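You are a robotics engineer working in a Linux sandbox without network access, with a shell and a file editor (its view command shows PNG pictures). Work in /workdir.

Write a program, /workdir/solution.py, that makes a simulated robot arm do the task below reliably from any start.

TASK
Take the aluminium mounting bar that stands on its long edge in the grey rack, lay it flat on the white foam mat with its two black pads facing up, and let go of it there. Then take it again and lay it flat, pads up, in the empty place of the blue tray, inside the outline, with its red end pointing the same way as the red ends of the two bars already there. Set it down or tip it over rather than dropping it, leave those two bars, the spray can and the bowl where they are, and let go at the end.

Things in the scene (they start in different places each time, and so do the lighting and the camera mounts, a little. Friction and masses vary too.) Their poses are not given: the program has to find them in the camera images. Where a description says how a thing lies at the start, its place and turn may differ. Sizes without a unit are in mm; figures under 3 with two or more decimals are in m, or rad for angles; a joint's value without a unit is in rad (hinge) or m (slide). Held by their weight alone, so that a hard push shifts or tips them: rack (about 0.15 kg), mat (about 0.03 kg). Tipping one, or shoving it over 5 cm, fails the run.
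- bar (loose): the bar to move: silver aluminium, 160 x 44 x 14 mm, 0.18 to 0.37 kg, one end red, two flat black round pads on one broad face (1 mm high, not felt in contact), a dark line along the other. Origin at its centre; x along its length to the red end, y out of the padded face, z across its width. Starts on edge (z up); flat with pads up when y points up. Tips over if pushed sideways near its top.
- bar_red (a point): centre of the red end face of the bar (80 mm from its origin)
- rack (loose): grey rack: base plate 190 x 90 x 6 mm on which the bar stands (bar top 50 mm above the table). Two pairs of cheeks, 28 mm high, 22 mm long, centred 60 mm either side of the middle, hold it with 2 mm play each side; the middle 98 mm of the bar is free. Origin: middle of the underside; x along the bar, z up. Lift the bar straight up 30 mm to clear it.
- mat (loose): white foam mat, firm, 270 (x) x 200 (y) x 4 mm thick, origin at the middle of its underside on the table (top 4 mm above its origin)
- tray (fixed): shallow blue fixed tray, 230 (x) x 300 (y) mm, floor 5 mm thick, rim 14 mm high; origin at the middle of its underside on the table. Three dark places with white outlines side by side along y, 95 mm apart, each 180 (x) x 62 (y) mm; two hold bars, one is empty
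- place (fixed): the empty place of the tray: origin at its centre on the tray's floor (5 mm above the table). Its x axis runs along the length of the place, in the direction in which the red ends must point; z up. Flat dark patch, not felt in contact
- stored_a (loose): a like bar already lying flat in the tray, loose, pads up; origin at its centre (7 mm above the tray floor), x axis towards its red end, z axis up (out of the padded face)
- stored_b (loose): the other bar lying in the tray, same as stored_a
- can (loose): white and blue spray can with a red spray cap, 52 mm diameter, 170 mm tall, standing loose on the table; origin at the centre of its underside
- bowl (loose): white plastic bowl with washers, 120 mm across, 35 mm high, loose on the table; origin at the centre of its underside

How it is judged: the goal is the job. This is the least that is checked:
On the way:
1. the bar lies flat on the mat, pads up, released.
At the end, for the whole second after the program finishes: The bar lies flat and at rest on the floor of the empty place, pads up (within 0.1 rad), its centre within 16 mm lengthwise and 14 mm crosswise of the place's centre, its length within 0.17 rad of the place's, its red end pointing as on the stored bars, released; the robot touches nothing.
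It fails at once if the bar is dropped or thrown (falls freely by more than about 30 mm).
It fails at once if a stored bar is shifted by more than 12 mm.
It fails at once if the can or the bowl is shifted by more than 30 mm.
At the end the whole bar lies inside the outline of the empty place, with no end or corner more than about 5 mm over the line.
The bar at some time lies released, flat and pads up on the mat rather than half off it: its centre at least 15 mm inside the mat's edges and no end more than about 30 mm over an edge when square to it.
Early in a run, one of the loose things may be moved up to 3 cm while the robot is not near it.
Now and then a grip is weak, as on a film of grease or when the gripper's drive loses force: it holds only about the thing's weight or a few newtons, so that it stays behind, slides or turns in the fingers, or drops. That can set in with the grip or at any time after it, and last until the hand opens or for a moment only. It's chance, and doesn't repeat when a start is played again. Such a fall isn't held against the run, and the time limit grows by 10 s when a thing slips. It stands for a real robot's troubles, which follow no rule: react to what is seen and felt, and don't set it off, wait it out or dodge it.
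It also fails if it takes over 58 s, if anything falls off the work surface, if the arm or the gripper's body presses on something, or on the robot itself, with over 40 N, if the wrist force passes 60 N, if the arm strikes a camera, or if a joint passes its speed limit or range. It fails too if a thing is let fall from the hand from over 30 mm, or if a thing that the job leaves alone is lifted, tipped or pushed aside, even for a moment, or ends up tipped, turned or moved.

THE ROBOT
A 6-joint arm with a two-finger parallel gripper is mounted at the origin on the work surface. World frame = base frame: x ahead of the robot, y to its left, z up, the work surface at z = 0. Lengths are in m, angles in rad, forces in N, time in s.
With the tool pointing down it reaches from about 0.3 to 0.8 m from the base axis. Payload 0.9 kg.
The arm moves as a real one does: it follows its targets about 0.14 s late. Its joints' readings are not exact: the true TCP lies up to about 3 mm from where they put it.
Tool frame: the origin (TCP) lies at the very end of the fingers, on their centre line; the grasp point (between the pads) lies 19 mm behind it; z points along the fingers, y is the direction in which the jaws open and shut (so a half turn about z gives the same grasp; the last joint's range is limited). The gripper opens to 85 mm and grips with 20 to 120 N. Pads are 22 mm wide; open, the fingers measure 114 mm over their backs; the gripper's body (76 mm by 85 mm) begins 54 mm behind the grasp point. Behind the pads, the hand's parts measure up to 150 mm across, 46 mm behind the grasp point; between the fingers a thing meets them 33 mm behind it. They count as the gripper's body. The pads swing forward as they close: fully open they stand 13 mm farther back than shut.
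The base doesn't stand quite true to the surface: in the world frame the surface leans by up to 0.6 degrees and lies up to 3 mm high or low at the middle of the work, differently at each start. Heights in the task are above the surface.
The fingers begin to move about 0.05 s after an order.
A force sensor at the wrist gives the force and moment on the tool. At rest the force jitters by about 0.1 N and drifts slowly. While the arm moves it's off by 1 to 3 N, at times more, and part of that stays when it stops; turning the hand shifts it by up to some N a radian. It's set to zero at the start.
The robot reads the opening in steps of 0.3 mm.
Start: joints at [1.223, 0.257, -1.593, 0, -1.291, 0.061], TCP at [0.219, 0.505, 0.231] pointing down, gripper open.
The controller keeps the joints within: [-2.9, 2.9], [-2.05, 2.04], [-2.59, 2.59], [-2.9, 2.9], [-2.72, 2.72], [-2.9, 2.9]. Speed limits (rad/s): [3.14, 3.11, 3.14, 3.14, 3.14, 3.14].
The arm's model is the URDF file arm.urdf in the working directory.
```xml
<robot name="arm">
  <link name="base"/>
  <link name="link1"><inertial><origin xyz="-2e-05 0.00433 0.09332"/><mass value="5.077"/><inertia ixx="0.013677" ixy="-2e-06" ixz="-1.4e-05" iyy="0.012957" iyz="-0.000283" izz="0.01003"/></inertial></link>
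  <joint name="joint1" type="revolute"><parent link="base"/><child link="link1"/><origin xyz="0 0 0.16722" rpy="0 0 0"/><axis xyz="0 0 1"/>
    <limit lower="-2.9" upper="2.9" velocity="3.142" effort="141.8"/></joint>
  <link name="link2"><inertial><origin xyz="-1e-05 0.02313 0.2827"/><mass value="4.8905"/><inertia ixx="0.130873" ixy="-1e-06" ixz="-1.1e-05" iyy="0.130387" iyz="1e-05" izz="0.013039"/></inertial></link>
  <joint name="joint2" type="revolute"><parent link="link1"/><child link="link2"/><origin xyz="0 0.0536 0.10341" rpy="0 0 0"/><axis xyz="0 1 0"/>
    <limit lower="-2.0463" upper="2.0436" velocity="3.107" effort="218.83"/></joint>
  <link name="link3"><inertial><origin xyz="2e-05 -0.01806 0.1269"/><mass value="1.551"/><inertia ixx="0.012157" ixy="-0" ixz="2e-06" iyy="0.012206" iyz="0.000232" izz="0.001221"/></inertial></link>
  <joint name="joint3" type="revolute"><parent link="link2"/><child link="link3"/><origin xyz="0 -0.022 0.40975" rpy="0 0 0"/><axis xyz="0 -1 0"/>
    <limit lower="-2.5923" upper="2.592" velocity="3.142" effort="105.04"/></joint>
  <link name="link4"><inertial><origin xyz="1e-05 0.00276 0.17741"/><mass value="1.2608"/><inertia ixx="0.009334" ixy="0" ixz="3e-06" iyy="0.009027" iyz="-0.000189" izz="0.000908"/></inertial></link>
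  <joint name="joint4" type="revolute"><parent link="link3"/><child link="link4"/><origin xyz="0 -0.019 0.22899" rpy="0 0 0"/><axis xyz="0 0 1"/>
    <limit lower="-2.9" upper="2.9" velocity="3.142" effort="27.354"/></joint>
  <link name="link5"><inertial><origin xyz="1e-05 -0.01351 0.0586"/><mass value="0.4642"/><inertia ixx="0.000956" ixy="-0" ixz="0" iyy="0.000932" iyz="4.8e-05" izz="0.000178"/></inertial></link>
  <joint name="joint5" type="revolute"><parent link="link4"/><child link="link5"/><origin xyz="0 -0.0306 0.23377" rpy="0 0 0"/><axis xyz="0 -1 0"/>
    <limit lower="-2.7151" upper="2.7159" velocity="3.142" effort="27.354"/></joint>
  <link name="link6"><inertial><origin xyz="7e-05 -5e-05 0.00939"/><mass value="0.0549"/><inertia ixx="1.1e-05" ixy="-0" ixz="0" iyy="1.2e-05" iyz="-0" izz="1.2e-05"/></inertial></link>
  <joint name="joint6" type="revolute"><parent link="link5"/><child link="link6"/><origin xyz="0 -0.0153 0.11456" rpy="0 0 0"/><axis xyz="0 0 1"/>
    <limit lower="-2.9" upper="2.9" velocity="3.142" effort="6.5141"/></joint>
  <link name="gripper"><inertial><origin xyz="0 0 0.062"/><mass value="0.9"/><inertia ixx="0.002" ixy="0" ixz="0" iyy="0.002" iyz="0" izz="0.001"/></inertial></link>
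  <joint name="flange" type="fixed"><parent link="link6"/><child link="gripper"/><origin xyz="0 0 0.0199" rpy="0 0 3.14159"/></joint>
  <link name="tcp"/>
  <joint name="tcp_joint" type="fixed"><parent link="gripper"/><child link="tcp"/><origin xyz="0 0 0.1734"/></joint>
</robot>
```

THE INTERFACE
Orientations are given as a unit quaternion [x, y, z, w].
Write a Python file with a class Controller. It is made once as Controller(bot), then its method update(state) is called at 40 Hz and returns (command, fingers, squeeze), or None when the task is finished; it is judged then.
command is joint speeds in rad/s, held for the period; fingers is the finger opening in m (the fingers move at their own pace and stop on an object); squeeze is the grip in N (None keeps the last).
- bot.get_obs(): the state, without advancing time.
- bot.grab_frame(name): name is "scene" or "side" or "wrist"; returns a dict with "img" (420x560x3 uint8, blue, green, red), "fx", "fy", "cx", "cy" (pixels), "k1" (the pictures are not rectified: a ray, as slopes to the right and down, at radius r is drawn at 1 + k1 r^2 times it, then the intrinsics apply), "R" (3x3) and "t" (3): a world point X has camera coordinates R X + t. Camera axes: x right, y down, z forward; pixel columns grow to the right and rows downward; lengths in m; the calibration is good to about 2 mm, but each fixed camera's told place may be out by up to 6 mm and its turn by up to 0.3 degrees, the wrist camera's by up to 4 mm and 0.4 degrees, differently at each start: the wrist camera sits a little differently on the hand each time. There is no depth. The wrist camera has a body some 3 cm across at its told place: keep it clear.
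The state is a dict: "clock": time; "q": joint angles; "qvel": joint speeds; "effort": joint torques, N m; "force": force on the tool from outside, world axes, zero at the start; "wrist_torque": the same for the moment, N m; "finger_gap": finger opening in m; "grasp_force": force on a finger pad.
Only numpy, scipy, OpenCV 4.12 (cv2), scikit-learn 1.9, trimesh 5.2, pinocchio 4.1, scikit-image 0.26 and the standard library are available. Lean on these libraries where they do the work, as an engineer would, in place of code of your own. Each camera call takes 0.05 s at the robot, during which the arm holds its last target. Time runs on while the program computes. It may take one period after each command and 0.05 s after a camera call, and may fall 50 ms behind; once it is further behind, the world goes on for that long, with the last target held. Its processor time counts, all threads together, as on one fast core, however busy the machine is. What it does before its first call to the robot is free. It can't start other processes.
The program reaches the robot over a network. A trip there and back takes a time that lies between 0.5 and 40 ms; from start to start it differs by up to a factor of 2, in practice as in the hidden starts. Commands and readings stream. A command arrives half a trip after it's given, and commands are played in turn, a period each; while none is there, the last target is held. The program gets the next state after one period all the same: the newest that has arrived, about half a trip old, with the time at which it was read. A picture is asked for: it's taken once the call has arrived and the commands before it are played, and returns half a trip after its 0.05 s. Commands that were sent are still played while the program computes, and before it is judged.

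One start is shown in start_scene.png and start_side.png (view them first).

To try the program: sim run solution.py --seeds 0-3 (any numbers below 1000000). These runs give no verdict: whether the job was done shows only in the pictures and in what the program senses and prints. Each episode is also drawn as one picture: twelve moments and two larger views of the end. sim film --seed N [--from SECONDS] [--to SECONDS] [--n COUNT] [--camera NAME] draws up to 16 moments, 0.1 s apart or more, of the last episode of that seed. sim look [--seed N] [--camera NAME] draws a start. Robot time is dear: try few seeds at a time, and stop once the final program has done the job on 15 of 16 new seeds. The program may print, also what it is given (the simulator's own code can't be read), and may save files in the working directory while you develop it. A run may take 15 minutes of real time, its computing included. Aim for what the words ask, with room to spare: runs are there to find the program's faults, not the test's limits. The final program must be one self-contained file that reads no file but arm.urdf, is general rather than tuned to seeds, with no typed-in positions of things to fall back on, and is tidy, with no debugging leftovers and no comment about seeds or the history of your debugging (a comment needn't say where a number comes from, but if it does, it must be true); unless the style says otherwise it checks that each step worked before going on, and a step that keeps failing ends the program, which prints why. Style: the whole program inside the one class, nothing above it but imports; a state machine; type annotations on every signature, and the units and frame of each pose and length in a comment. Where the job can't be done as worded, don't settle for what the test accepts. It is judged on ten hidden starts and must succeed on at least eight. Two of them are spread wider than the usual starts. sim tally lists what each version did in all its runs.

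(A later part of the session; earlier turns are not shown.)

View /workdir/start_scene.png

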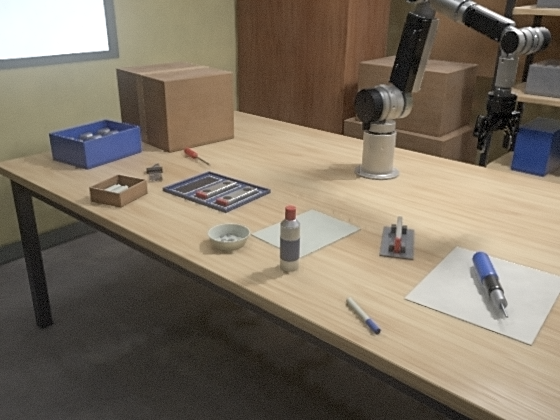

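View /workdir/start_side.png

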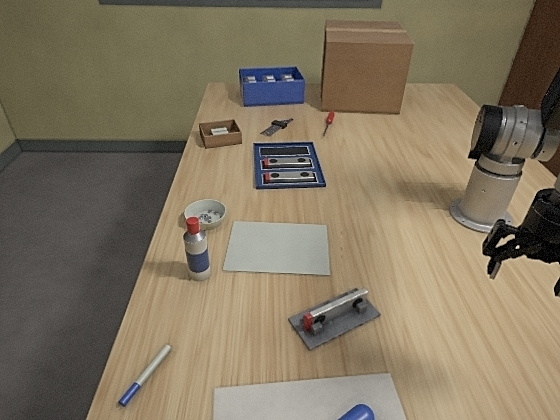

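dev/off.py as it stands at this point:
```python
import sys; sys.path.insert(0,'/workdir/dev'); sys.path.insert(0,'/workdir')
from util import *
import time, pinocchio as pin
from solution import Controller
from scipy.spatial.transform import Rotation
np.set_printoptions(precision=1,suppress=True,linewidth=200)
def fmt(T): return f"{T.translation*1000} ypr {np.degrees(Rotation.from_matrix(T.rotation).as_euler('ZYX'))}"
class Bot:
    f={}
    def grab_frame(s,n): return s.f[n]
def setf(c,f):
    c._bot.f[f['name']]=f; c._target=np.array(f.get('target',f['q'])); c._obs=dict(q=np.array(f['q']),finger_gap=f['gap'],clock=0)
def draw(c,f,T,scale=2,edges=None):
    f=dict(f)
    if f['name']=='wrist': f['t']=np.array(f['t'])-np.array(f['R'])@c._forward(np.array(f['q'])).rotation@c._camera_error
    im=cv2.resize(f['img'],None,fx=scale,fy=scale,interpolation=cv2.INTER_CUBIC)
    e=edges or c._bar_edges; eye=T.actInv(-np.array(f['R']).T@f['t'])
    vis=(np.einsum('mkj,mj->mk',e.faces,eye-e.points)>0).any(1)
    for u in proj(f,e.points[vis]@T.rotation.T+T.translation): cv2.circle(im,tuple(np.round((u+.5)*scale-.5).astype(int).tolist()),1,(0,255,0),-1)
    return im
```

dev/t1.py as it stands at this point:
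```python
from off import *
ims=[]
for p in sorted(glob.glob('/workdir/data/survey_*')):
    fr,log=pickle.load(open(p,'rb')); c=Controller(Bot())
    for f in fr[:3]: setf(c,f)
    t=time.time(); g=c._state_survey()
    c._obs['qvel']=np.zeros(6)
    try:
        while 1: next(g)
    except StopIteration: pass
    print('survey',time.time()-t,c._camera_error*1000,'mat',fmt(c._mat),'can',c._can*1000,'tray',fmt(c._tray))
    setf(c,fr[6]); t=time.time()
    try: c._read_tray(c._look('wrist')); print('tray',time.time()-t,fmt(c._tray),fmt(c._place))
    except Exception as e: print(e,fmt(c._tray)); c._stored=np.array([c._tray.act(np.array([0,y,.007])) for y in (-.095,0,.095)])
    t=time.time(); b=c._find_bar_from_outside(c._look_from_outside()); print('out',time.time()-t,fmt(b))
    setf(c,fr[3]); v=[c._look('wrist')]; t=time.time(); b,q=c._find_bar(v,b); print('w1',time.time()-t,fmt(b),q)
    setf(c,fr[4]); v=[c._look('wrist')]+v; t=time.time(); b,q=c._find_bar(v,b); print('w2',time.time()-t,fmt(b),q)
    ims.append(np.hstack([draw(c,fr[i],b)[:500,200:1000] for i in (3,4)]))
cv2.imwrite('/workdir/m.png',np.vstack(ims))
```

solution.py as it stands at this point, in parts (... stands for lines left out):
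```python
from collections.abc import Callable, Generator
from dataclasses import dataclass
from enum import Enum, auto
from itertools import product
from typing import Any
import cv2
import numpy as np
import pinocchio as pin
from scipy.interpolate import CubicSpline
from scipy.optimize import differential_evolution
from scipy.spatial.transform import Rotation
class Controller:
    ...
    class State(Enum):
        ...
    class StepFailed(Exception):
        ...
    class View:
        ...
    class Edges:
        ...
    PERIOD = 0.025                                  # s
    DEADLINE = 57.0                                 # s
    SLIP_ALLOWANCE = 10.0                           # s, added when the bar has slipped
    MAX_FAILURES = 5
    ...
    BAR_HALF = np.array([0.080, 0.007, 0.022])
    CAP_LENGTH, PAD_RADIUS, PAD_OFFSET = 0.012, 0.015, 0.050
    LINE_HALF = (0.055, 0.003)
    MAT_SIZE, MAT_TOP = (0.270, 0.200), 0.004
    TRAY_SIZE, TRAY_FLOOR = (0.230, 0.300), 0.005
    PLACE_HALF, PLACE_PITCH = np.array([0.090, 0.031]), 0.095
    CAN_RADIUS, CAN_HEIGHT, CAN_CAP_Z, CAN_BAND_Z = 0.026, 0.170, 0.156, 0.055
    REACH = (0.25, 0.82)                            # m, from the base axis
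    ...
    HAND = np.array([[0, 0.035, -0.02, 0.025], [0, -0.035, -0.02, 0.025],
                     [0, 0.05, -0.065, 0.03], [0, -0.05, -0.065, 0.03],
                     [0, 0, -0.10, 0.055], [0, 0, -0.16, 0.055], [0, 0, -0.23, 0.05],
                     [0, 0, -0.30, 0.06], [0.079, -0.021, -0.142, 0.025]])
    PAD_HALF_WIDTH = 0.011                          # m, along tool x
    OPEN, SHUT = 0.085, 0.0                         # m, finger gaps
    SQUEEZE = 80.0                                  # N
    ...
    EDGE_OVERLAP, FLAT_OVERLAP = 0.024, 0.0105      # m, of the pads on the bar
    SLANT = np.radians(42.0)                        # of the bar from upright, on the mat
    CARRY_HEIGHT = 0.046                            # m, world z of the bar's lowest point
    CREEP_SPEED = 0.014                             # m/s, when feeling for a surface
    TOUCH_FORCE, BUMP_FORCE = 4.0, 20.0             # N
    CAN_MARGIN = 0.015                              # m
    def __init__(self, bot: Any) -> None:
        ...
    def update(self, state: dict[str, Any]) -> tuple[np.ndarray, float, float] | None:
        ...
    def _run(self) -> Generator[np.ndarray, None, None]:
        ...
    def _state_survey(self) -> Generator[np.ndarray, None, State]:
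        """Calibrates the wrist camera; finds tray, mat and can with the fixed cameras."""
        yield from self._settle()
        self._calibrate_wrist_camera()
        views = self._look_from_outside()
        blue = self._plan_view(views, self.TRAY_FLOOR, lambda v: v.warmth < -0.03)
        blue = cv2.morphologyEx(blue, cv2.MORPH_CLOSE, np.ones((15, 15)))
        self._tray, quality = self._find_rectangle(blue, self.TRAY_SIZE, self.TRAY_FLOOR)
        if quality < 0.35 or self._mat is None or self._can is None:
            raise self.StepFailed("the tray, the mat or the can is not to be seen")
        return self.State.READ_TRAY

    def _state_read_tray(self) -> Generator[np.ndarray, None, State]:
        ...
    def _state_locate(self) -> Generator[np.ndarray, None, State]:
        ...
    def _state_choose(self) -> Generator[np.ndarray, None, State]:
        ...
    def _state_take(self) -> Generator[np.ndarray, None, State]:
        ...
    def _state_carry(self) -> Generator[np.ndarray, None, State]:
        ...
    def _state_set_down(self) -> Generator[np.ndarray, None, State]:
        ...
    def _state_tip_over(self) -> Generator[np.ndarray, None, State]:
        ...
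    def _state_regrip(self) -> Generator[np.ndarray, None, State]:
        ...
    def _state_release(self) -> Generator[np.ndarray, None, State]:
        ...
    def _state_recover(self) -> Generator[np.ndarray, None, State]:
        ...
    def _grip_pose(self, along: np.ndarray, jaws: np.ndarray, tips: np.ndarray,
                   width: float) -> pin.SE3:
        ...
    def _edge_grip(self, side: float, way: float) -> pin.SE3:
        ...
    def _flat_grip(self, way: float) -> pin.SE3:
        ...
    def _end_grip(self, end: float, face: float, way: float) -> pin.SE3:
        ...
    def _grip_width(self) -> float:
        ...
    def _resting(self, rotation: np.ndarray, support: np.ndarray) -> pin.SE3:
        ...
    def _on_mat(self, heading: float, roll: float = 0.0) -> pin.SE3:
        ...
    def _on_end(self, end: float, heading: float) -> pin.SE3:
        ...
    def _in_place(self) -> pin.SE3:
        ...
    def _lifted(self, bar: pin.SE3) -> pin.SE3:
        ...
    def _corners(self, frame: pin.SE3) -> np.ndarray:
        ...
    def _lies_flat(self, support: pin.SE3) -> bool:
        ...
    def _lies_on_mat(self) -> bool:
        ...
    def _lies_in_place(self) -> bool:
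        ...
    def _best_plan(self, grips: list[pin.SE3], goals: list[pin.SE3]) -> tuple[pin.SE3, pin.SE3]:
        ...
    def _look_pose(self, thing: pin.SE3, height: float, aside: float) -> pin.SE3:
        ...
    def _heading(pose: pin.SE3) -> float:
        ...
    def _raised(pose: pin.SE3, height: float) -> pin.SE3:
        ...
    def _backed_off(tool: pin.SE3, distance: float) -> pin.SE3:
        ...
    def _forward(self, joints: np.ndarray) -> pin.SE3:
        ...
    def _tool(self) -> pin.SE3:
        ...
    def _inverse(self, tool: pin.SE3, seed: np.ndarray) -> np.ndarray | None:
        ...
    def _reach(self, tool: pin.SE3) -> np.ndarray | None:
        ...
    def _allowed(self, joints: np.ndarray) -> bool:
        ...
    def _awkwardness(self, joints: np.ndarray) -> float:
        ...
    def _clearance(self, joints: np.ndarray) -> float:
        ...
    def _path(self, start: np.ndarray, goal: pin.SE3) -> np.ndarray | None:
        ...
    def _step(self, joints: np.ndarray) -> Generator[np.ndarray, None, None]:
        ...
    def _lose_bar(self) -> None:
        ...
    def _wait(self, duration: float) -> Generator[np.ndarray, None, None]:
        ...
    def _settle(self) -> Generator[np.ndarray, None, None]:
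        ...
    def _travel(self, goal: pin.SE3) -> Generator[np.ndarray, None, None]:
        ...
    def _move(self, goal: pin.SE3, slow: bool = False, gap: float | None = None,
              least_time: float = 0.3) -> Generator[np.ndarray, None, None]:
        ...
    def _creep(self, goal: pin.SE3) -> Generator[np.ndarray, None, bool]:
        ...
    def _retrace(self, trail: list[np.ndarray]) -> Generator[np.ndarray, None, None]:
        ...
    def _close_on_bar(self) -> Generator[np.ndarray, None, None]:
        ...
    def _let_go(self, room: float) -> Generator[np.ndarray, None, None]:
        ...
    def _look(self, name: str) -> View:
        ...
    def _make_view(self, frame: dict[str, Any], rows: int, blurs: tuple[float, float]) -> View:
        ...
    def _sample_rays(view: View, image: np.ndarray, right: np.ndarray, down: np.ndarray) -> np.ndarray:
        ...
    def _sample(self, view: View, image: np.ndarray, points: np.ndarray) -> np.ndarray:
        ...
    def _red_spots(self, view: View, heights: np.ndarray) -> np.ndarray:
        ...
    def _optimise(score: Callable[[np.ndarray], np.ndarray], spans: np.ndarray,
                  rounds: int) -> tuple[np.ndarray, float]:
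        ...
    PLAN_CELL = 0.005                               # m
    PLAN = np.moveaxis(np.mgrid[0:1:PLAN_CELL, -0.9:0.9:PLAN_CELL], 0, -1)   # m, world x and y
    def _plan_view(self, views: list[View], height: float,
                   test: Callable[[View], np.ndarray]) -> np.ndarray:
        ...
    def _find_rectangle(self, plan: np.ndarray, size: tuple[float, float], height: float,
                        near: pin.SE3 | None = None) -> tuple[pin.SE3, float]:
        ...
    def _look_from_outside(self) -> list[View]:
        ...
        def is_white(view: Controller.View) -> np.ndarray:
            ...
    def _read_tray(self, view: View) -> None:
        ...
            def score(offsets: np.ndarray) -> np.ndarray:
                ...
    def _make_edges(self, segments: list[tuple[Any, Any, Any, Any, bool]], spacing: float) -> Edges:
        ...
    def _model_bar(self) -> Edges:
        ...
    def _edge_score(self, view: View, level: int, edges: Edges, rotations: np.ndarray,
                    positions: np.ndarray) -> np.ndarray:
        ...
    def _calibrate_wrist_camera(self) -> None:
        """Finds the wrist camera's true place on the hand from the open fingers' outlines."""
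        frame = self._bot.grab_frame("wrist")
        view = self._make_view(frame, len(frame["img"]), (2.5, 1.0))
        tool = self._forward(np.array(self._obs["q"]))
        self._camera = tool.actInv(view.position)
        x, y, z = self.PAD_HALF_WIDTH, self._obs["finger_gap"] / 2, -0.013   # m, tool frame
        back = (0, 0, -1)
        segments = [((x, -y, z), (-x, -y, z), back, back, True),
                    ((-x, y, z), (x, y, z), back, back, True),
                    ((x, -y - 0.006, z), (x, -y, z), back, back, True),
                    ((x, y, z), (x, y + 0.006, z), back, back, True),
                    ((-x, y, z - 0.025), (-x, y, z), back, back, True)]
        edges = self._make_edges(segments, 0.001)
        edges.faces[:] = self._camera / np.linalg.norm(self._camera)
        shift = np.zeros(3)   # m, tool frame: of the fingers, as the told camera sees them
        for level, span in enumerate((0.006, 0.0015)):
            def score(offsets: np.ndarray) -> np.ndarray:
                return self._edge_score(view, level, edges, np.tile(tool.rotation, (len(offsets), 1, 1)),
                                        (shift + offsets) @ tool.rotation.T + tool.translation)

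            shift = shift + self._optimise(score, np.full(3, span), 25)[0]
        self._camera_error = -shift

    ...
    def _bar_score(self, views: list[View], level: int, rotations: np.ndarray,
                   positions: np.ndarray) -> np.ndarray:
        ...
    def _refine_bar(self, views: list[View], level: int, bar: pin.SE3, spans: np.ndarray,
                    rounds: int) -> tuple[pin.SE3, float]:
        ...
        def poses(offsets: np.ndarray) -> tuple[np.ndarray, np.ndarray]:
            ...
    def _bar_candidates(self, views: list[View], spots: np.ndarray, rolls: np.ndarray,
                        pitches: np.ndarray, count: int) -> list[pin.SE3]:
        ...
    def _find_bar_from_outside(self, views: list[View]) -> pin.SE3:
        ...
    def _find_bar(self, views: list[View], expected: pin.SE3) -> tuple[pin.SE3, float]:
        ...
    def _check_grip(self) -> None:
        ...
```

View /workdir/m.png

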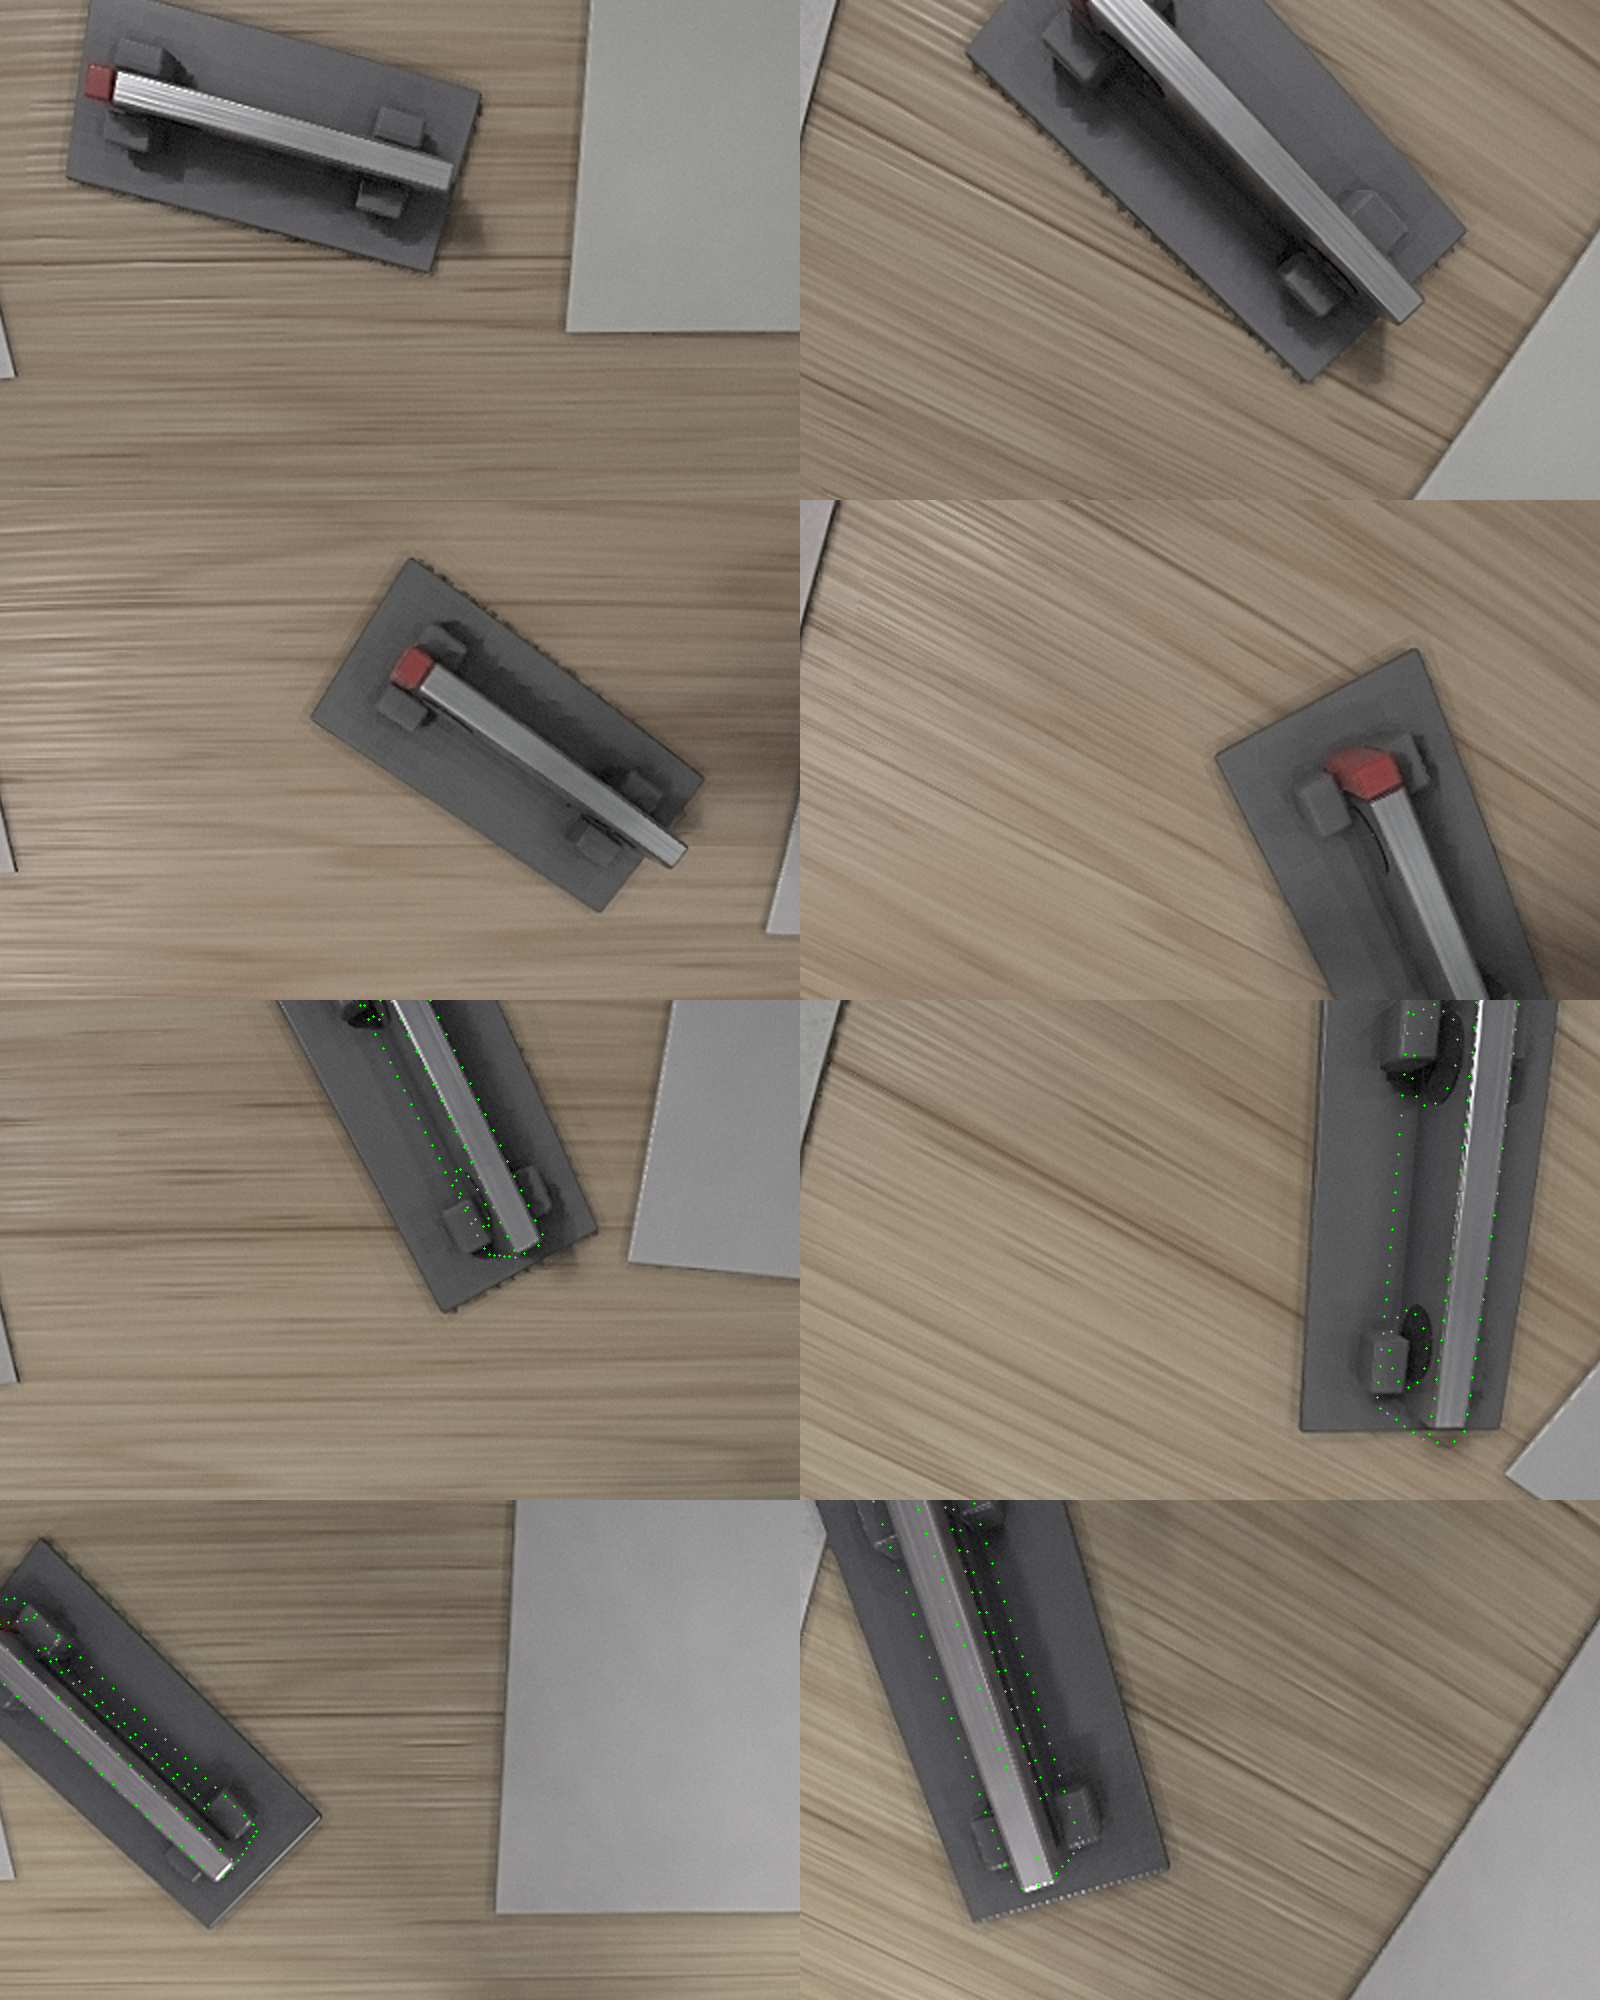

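```bash
cd /workdir; python - <<'E'
s=open('solution.py').read()
a=s.index("        segments = [((x, -y, z), (-x"); b=s.index("        edges = self._make_edges(segments, 0.001)")
s=s[:a]+"""        segments = [((-x, -y, z), (x, -y, z), back, back, True),
                    ((x, -y, z), (x, -y - 0.006, z), back, back, True),
                    ((x, y + 0.006, z), (x, y, z), back, back, True),
                    ((x, y, z), (-x, y, z), back, back, True),
                    ((-x, y, z), (-x, y, z - 0.025), back, back, True)]
"""+s[b:]
open('solution.py','w').write(s)
E
cat > dev/t2.py <<'E'
from off import *
ims=[]
for p in sorted(glob.glob('/workdir/data/survey_*')):
    fr,log=pickle.load(open(p,'rb')); c=Controller(Bot())
    for f in fr[:3]: setf(c,f)
    c._calibrate_wrist_camera(); print(c._camera_error*1000)
    maps=[]; o=c._find_rectangle
    def fr_(plan,*a): 
        r=o(plan,*a); maps.append(plan); print(fmt(r[0]),r[1]); return r
    c._find_rectangle=fr_
    v=c._look_from_outside()
    maps+= [c._plan_view([w],0.005,lambda v:v.warmth<-0.03) for w in v]
    ims.append(np.hstack(maps)*255)
cv2.imwrite('/workdir/m.png',cv2.resize(np.vstack(ims),None,fx=1.5,fy=1.5))
E
OMP_NUM_THREADS=1 python dev/t2.py
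```

View /workdir/m.png

```text
[0.6 0.1 2.2]
[530. 120.   4.] ypr [0. 0. 0.] 0.8579285740852356
[-1.6 -0.7 -1.5]
[480. -20.   4.] ypr [-5.  0.  0.] 0.8066850900650024
[ 4.1 -0.3  0.2]
[575.  75.   4.] ypr [-5.  0.  0.] 0.8040176033973694
[-0.   0.1 -2.6]
[500. 140.   4.] ypr [0. 0. 0.] 0.7652551531791687
[ WARN:0@1.710] global loadsave.cpp:1063 imwrite_ Unsupported depth image for selected encoder is fallbacked to CV_8U.
```

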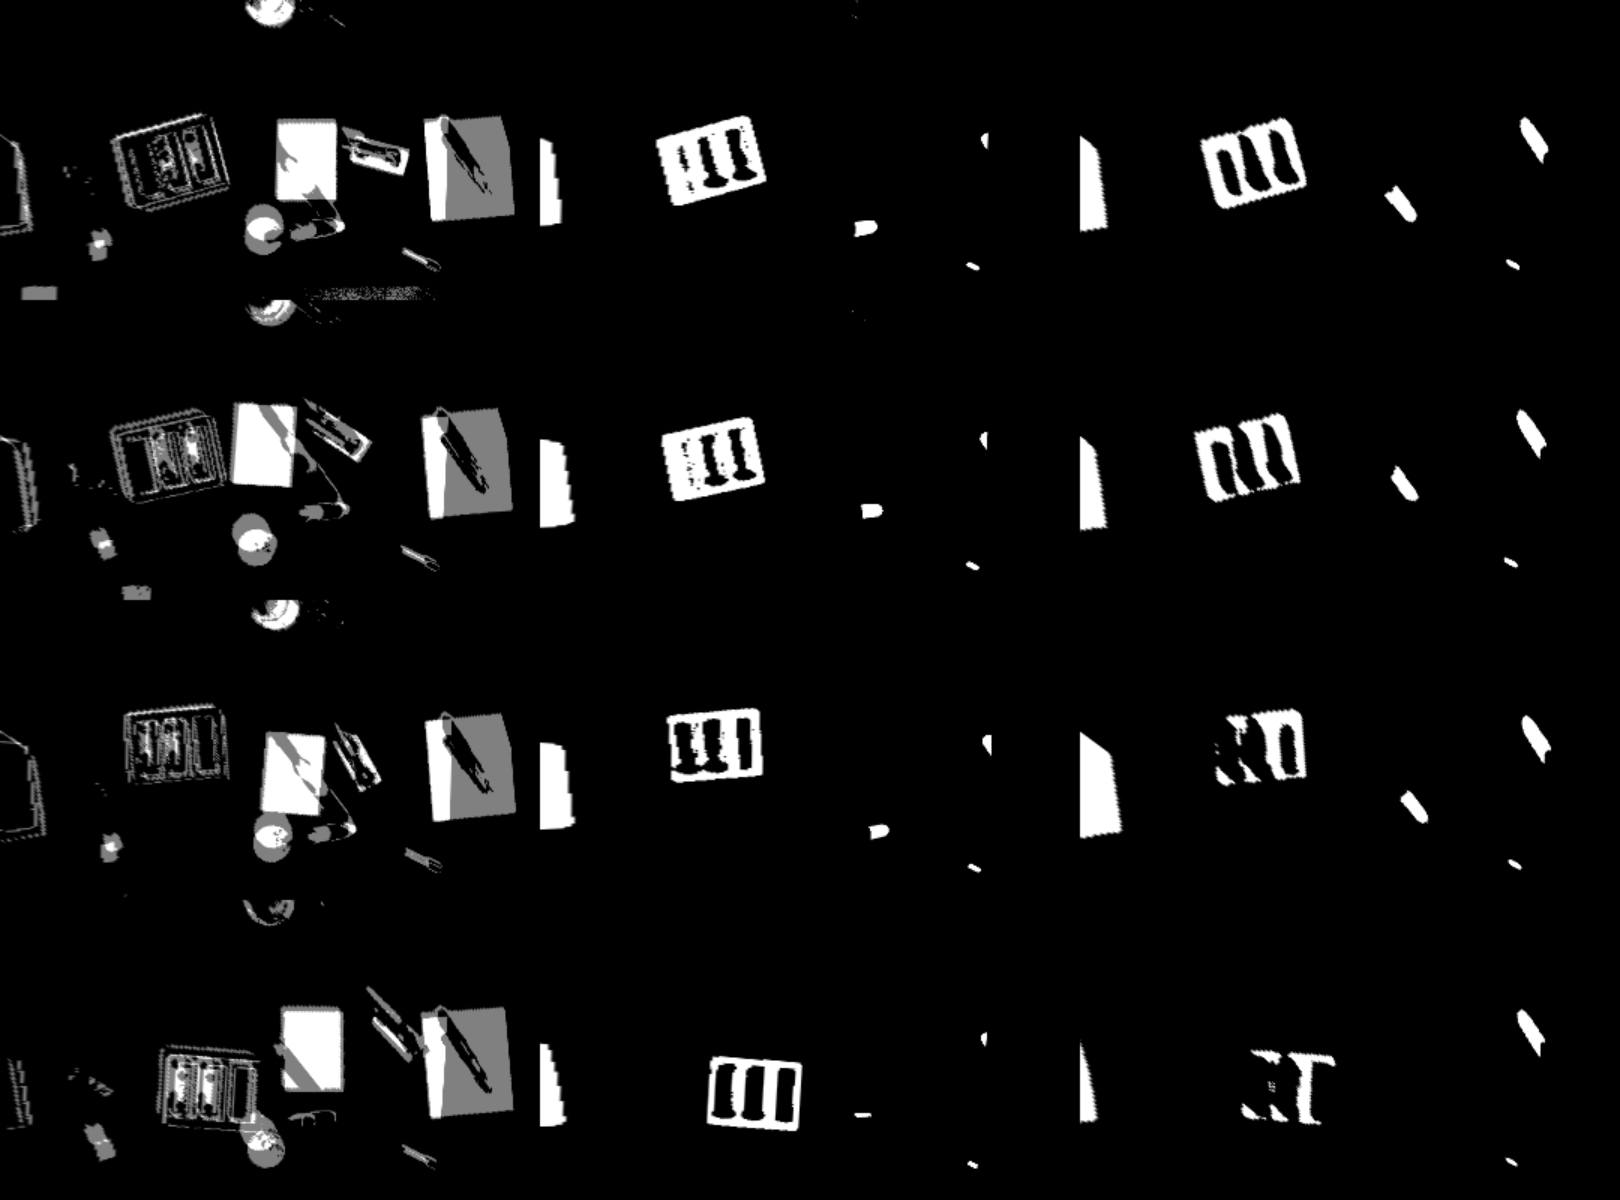

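```bash
cd /workdir; python - <<'E'
s=open('solution.py').read()
s=s.replace("blue = cv2.morphologyEx(blue, cv2.MORPH_CLOSE","blue = cv2.morphologyEx(np.minimum(2 * blue, 1), cv2.MORPH_CLOSE")
open('solution.py','w').write(s)
E
sim run dev/dbg.py --seeds 0-1
```

```text
seed 0: ran (47.74 s, 2.94 s of it while the program computed)
  peaks (forces smoothed over 0.04 s; joint_speed as a share of its limit): {'wrist_N': 33.15, 'joint_speed': 0.69}
  printed:
      0.0-  0.0 SURVEY camerr [ 2.9 -1.   1.5] mat [615. 155.   4.] ypr [-5.  0.  0.] can [753.2 308.2] tray [ 540. -160.    5.] ypr [-10.   0.   0.]
      0.0-  1.9 READ_TRAY place [ 547.7 -162.6   12.2] ypr [-10.6   0.    0. ]
      1.9-  4.2 LOCATE bar [473.2 349.4  23.5] ypr [25.3 -8.4 -0.2] q=0.25 in place [-167.2  489.6   11.3] ypr [35.8 -8.4 -0.2]
      4.2-  4.4 CHOOSE goal [625. 135.  25.] ypr [-8.  0. 42.] mat [625. 135.   4.] can [753.2 308.2] matdone False
      4.4-  7.1 TAKE gap 12.8 gf 78
      7.1-  8.5 CARRY grip [-0. -0. -2.] ypr [  0.   0. 180.] seen [-1.9 -1.   2.1] ypr [-0.   9.8 -0. ] 0.17
      8.5-  9.9 SET_DOWN dz [0.1 0.  4.2]
      9.9- 11.5 TIP_OVER 
     11.5- 13.4 LOCATE bar [620.4 120.9  16.8] ypr [-1.3 -1.3 78.2] q=0.42 in place [ 19.4 292.    4.6] ypr [ 9.3 -1.3 78.2]
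     13.4- 13.7 CHOOSE goal [615. 135.  11.] ypr [-5.  0. 90.] mat [615. 135.   4.] can [753.3 308.4] matdone False
    16.2 s: TAKE failed: the hand bumped into something.
     16.2- 17.6 RECOVER 
     17.6- 19.4 LOCATE bar [621.5 120.6  16.7] ypr [-1.4 -1.5 79.4] q=0.39 in place [ 20.6 291.9   4.5] ypr [ 9.1 -1.5 79.4]
     19.4- 20.0 CHOOSE goal [620. 130.  11.] ypr [-5.  0. 90.] mat [620. 130.   4.] can [753.4 308.2] matdone False
    22.5 s: TAKE failed: the hand bumped into something.
     22.5- 23.9 RECOVER 
     23.9- 25.6 LOCATE bar [622.1 120.   17. ] ypr [-1.5 -1.8 79.7] q=0.39 in place [ 21.2 291.4   4.7] ypr [ 9.1 -1.8 79.7]
     25.6- 26.1 CHOOSE goal [620. 130.  11.] ypr [-5.  0. 90.] mat [620. 130.   4.] can [753.3 308.1] matdone False
    28.4 s: TAKE failed: the hand bumped into something.
     28.4- 29.9 RECOVER 
     29.9- 31.7 LOCATE bar [622.5 122.2  16.2] ypr [-1.3 -0.1 89.2] q=0.39 in place [ 21.2 293.7   3.9] ypr [ 9.3 -0.1 89.2]
     31.7- 32.2 CHOOSE goal [620. 135.  11.] ypr [-5.  0. 90.] mat [620. 135.   4.] can [753.3 308.1] matdone False
    34.3 s: TAKE failed: the hand bumped into something.
     34.3- 35.7 RECOVER 
     35.7- 37.4 LOCATE bar [622.5 122.   16.7] ypr [-1.2 -1.5 79.6] q=0.39 in place [ 21.3 293.5   4.5] ypr [ 9.4 -1.5 79.6]
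     37.4- 37.9 CHOOSE goal [620. 135.  11.] ypr [-5.  0. 90.] mat [620. 135.   4.] can [753.3 308.1] matdone False
    40.4 s: TAKE failed: the hand bumped into something.
     40.4- 41.8 RECOVER 
     41.8- 43.5 LOCATE bar [622.8 122.5  16. ] ypr [-1.1 -0.2 89.3] q=0.39 in place [ 21.5 294.    3.8] ypr [ 9.5 -0.2 89.3]
     43.5- 44.0 CHOOSE goal [620. 130.  11.] ypr [-5.  0. 90.] mat [620. 130.   4.] can [753.3 308.1] matdone False
    46.4 s: TAKE failed: the hand bumped into something.
    Stopped: steps keep failing.
    data/run_1799215262_5993.pkl
seed 1: ran (48.24 s, 2.75 s of it while the program computed)
  peaks (forces smoothed over 0.04 s; joint_speed as a share of its limit): {'wrist_N': 37.65, 'joint_speed': 0.69}
  printed:
      0.0-  0.0 SURVEY camerr [2.5 2.9 1.1] mat [590.  75.   4.] ypr [0. 0. 0.] can [720.3 264.2] tray [ 475. -350.    5.] ypr [-5.  0.  0.]
      0.0-  2.1 READ_TRAY place [ 476.4 -334.4   11.5] ypr [-1.  0.  0.]
      2.1-  4.5 LOCATE bar [526.  315.6  27.1] ypr [85.9 -0.5  0.5] q=0.24 in place [ 38.5 650.7  15.6] ypr [86.9 -0.5  0.5]
      4.5-  4.7 CHOOSE goal [610.  65.  25.] ypr [ 0.  0. 42.] mat [610.  65.   4.] can [720.5 264. ] matdone False
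      4.7-  7.2 TAKE gap 12.5 gf 78
      7.2-  8.6 CARRY grip [-0. -0. -2.] ypr [  0.   0. 180.] seen [-2.6 -1.  -3.6] ypr [ 0.   4.7 -0. ] 0.18
      8.6- 10.3 SET_DOWN dz [ 0.1  0.  -0.3]
     10.3- 11.9 TIP_OVER 
     11.9- 13.8 LOCATE bar [608.4  56.8  10.4] ypr [ 0.1 -0.7 91.8] q=0.35 in place [125.3 393.5  -1.2] ypr [ 1.1 -0.7 91.8]
     13.8- 14.0 CHOOSE goal [ 476.4 -334.4   18.5] ypr [-1.  0. 90.] mat [600.  65.   4.] can [720.4 264. ] matdone True
    16.4 s: TAKE failed: the hand bumped into something.
     16.4- 17.8 RECOVER 
     17.8- 19.4 LOCATE bar [609.   55.7  13.2] ypr [ 0.2 -1.  76.4] q=0.34 in place [125.9 392.3   1.7] ypr [ 1.2 -1.  76.4]
     19.4- 19.8 CHOOSE goal [ 476.4 -334.4   18.5] ypr [-1.  0. 90.] mat [600.  65.   4.] can [720.4 263.9] matdone True
    22.3 s: TAKE failed: the hand bumped into something.
     22.3- 23.9 RECOVER 
     23.9- 25.7 LOCATE bar [609.9  59.5  10.1] ypr [-0.2 -0.5 92.8] q=0.34 in place [126.8 396.1  -1.4] ypr [ 0.8 -0.5 92.8]
     25.7- 26.2 CHOOSE goal [ 476.4 -334.4   18.5] ypr [-1.  0. 90.] mat [600.  55.   4.] can [720.4 263.9] matdone True
    28.6 s: TAKE failed: the hand bumped into something.
     28.6- 30.0 RECOVER 
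     30.0- 31.6 LOCATE bar [610.6  61.7  10.2] ypr [-0.1 -0.3 92.5] q=0.35 in place [127.4 398.3  -1.3] ypr [ 0.9 -0.3 92.5]
     31.6- 32.2 CHOOSE goal [ 476.4 -334.4   18.5] ypr [-1.  0. 90.] mat [600.  55.   4.] can [720.4 264. ] matdone True
    34.6 s: TAKE failed: the hand bumped into something.
     34.6- 36.1 RECOVER 
     36.1- 37.8 LOCATE bar [610.8  60.4  13.1] ypr [ 0.1 -1.1 77. ] q=0.34 in place [127.6 397.    1.5] ypr [ 1.1 -1.1 77. ]
     37.8- 38.3 CHOOSE goal [ 476.4 -334.4   18.5] ypr [-1.  0. 90.] mat [600.  55.   4.] can [720.4 263.9] matdone True
    40.8 s: TAKE failed: the hand bumped into something.
     40.8- 42.4 RECOVER 
     42.4- 44.1 LOCATE bar [610.9  62.1  10.3] ypr [-0.2 -0.4 92.8] q=0.35 in place [127.7 398.7  -1.3] ypr [ 0.7 -0.4 92.8]
     44.1- 44.6 CHOOSE goal [ 476.4 -334.4   18.5] ypr [-1.  0. 90.] mat [600.  50.   4.] can [720.4 263.9] matdone True
    46.9 s: TAKE failed: the hand bumped into something.
    Stopped: steps keep failing.
    data/run_1799215261_5994.pkl
seed 0 drawn, picture: /workdir/pics/film_8_0.png
seed 1 drawn, picture: /workdir/pics/film_8_1.png
2 run
```

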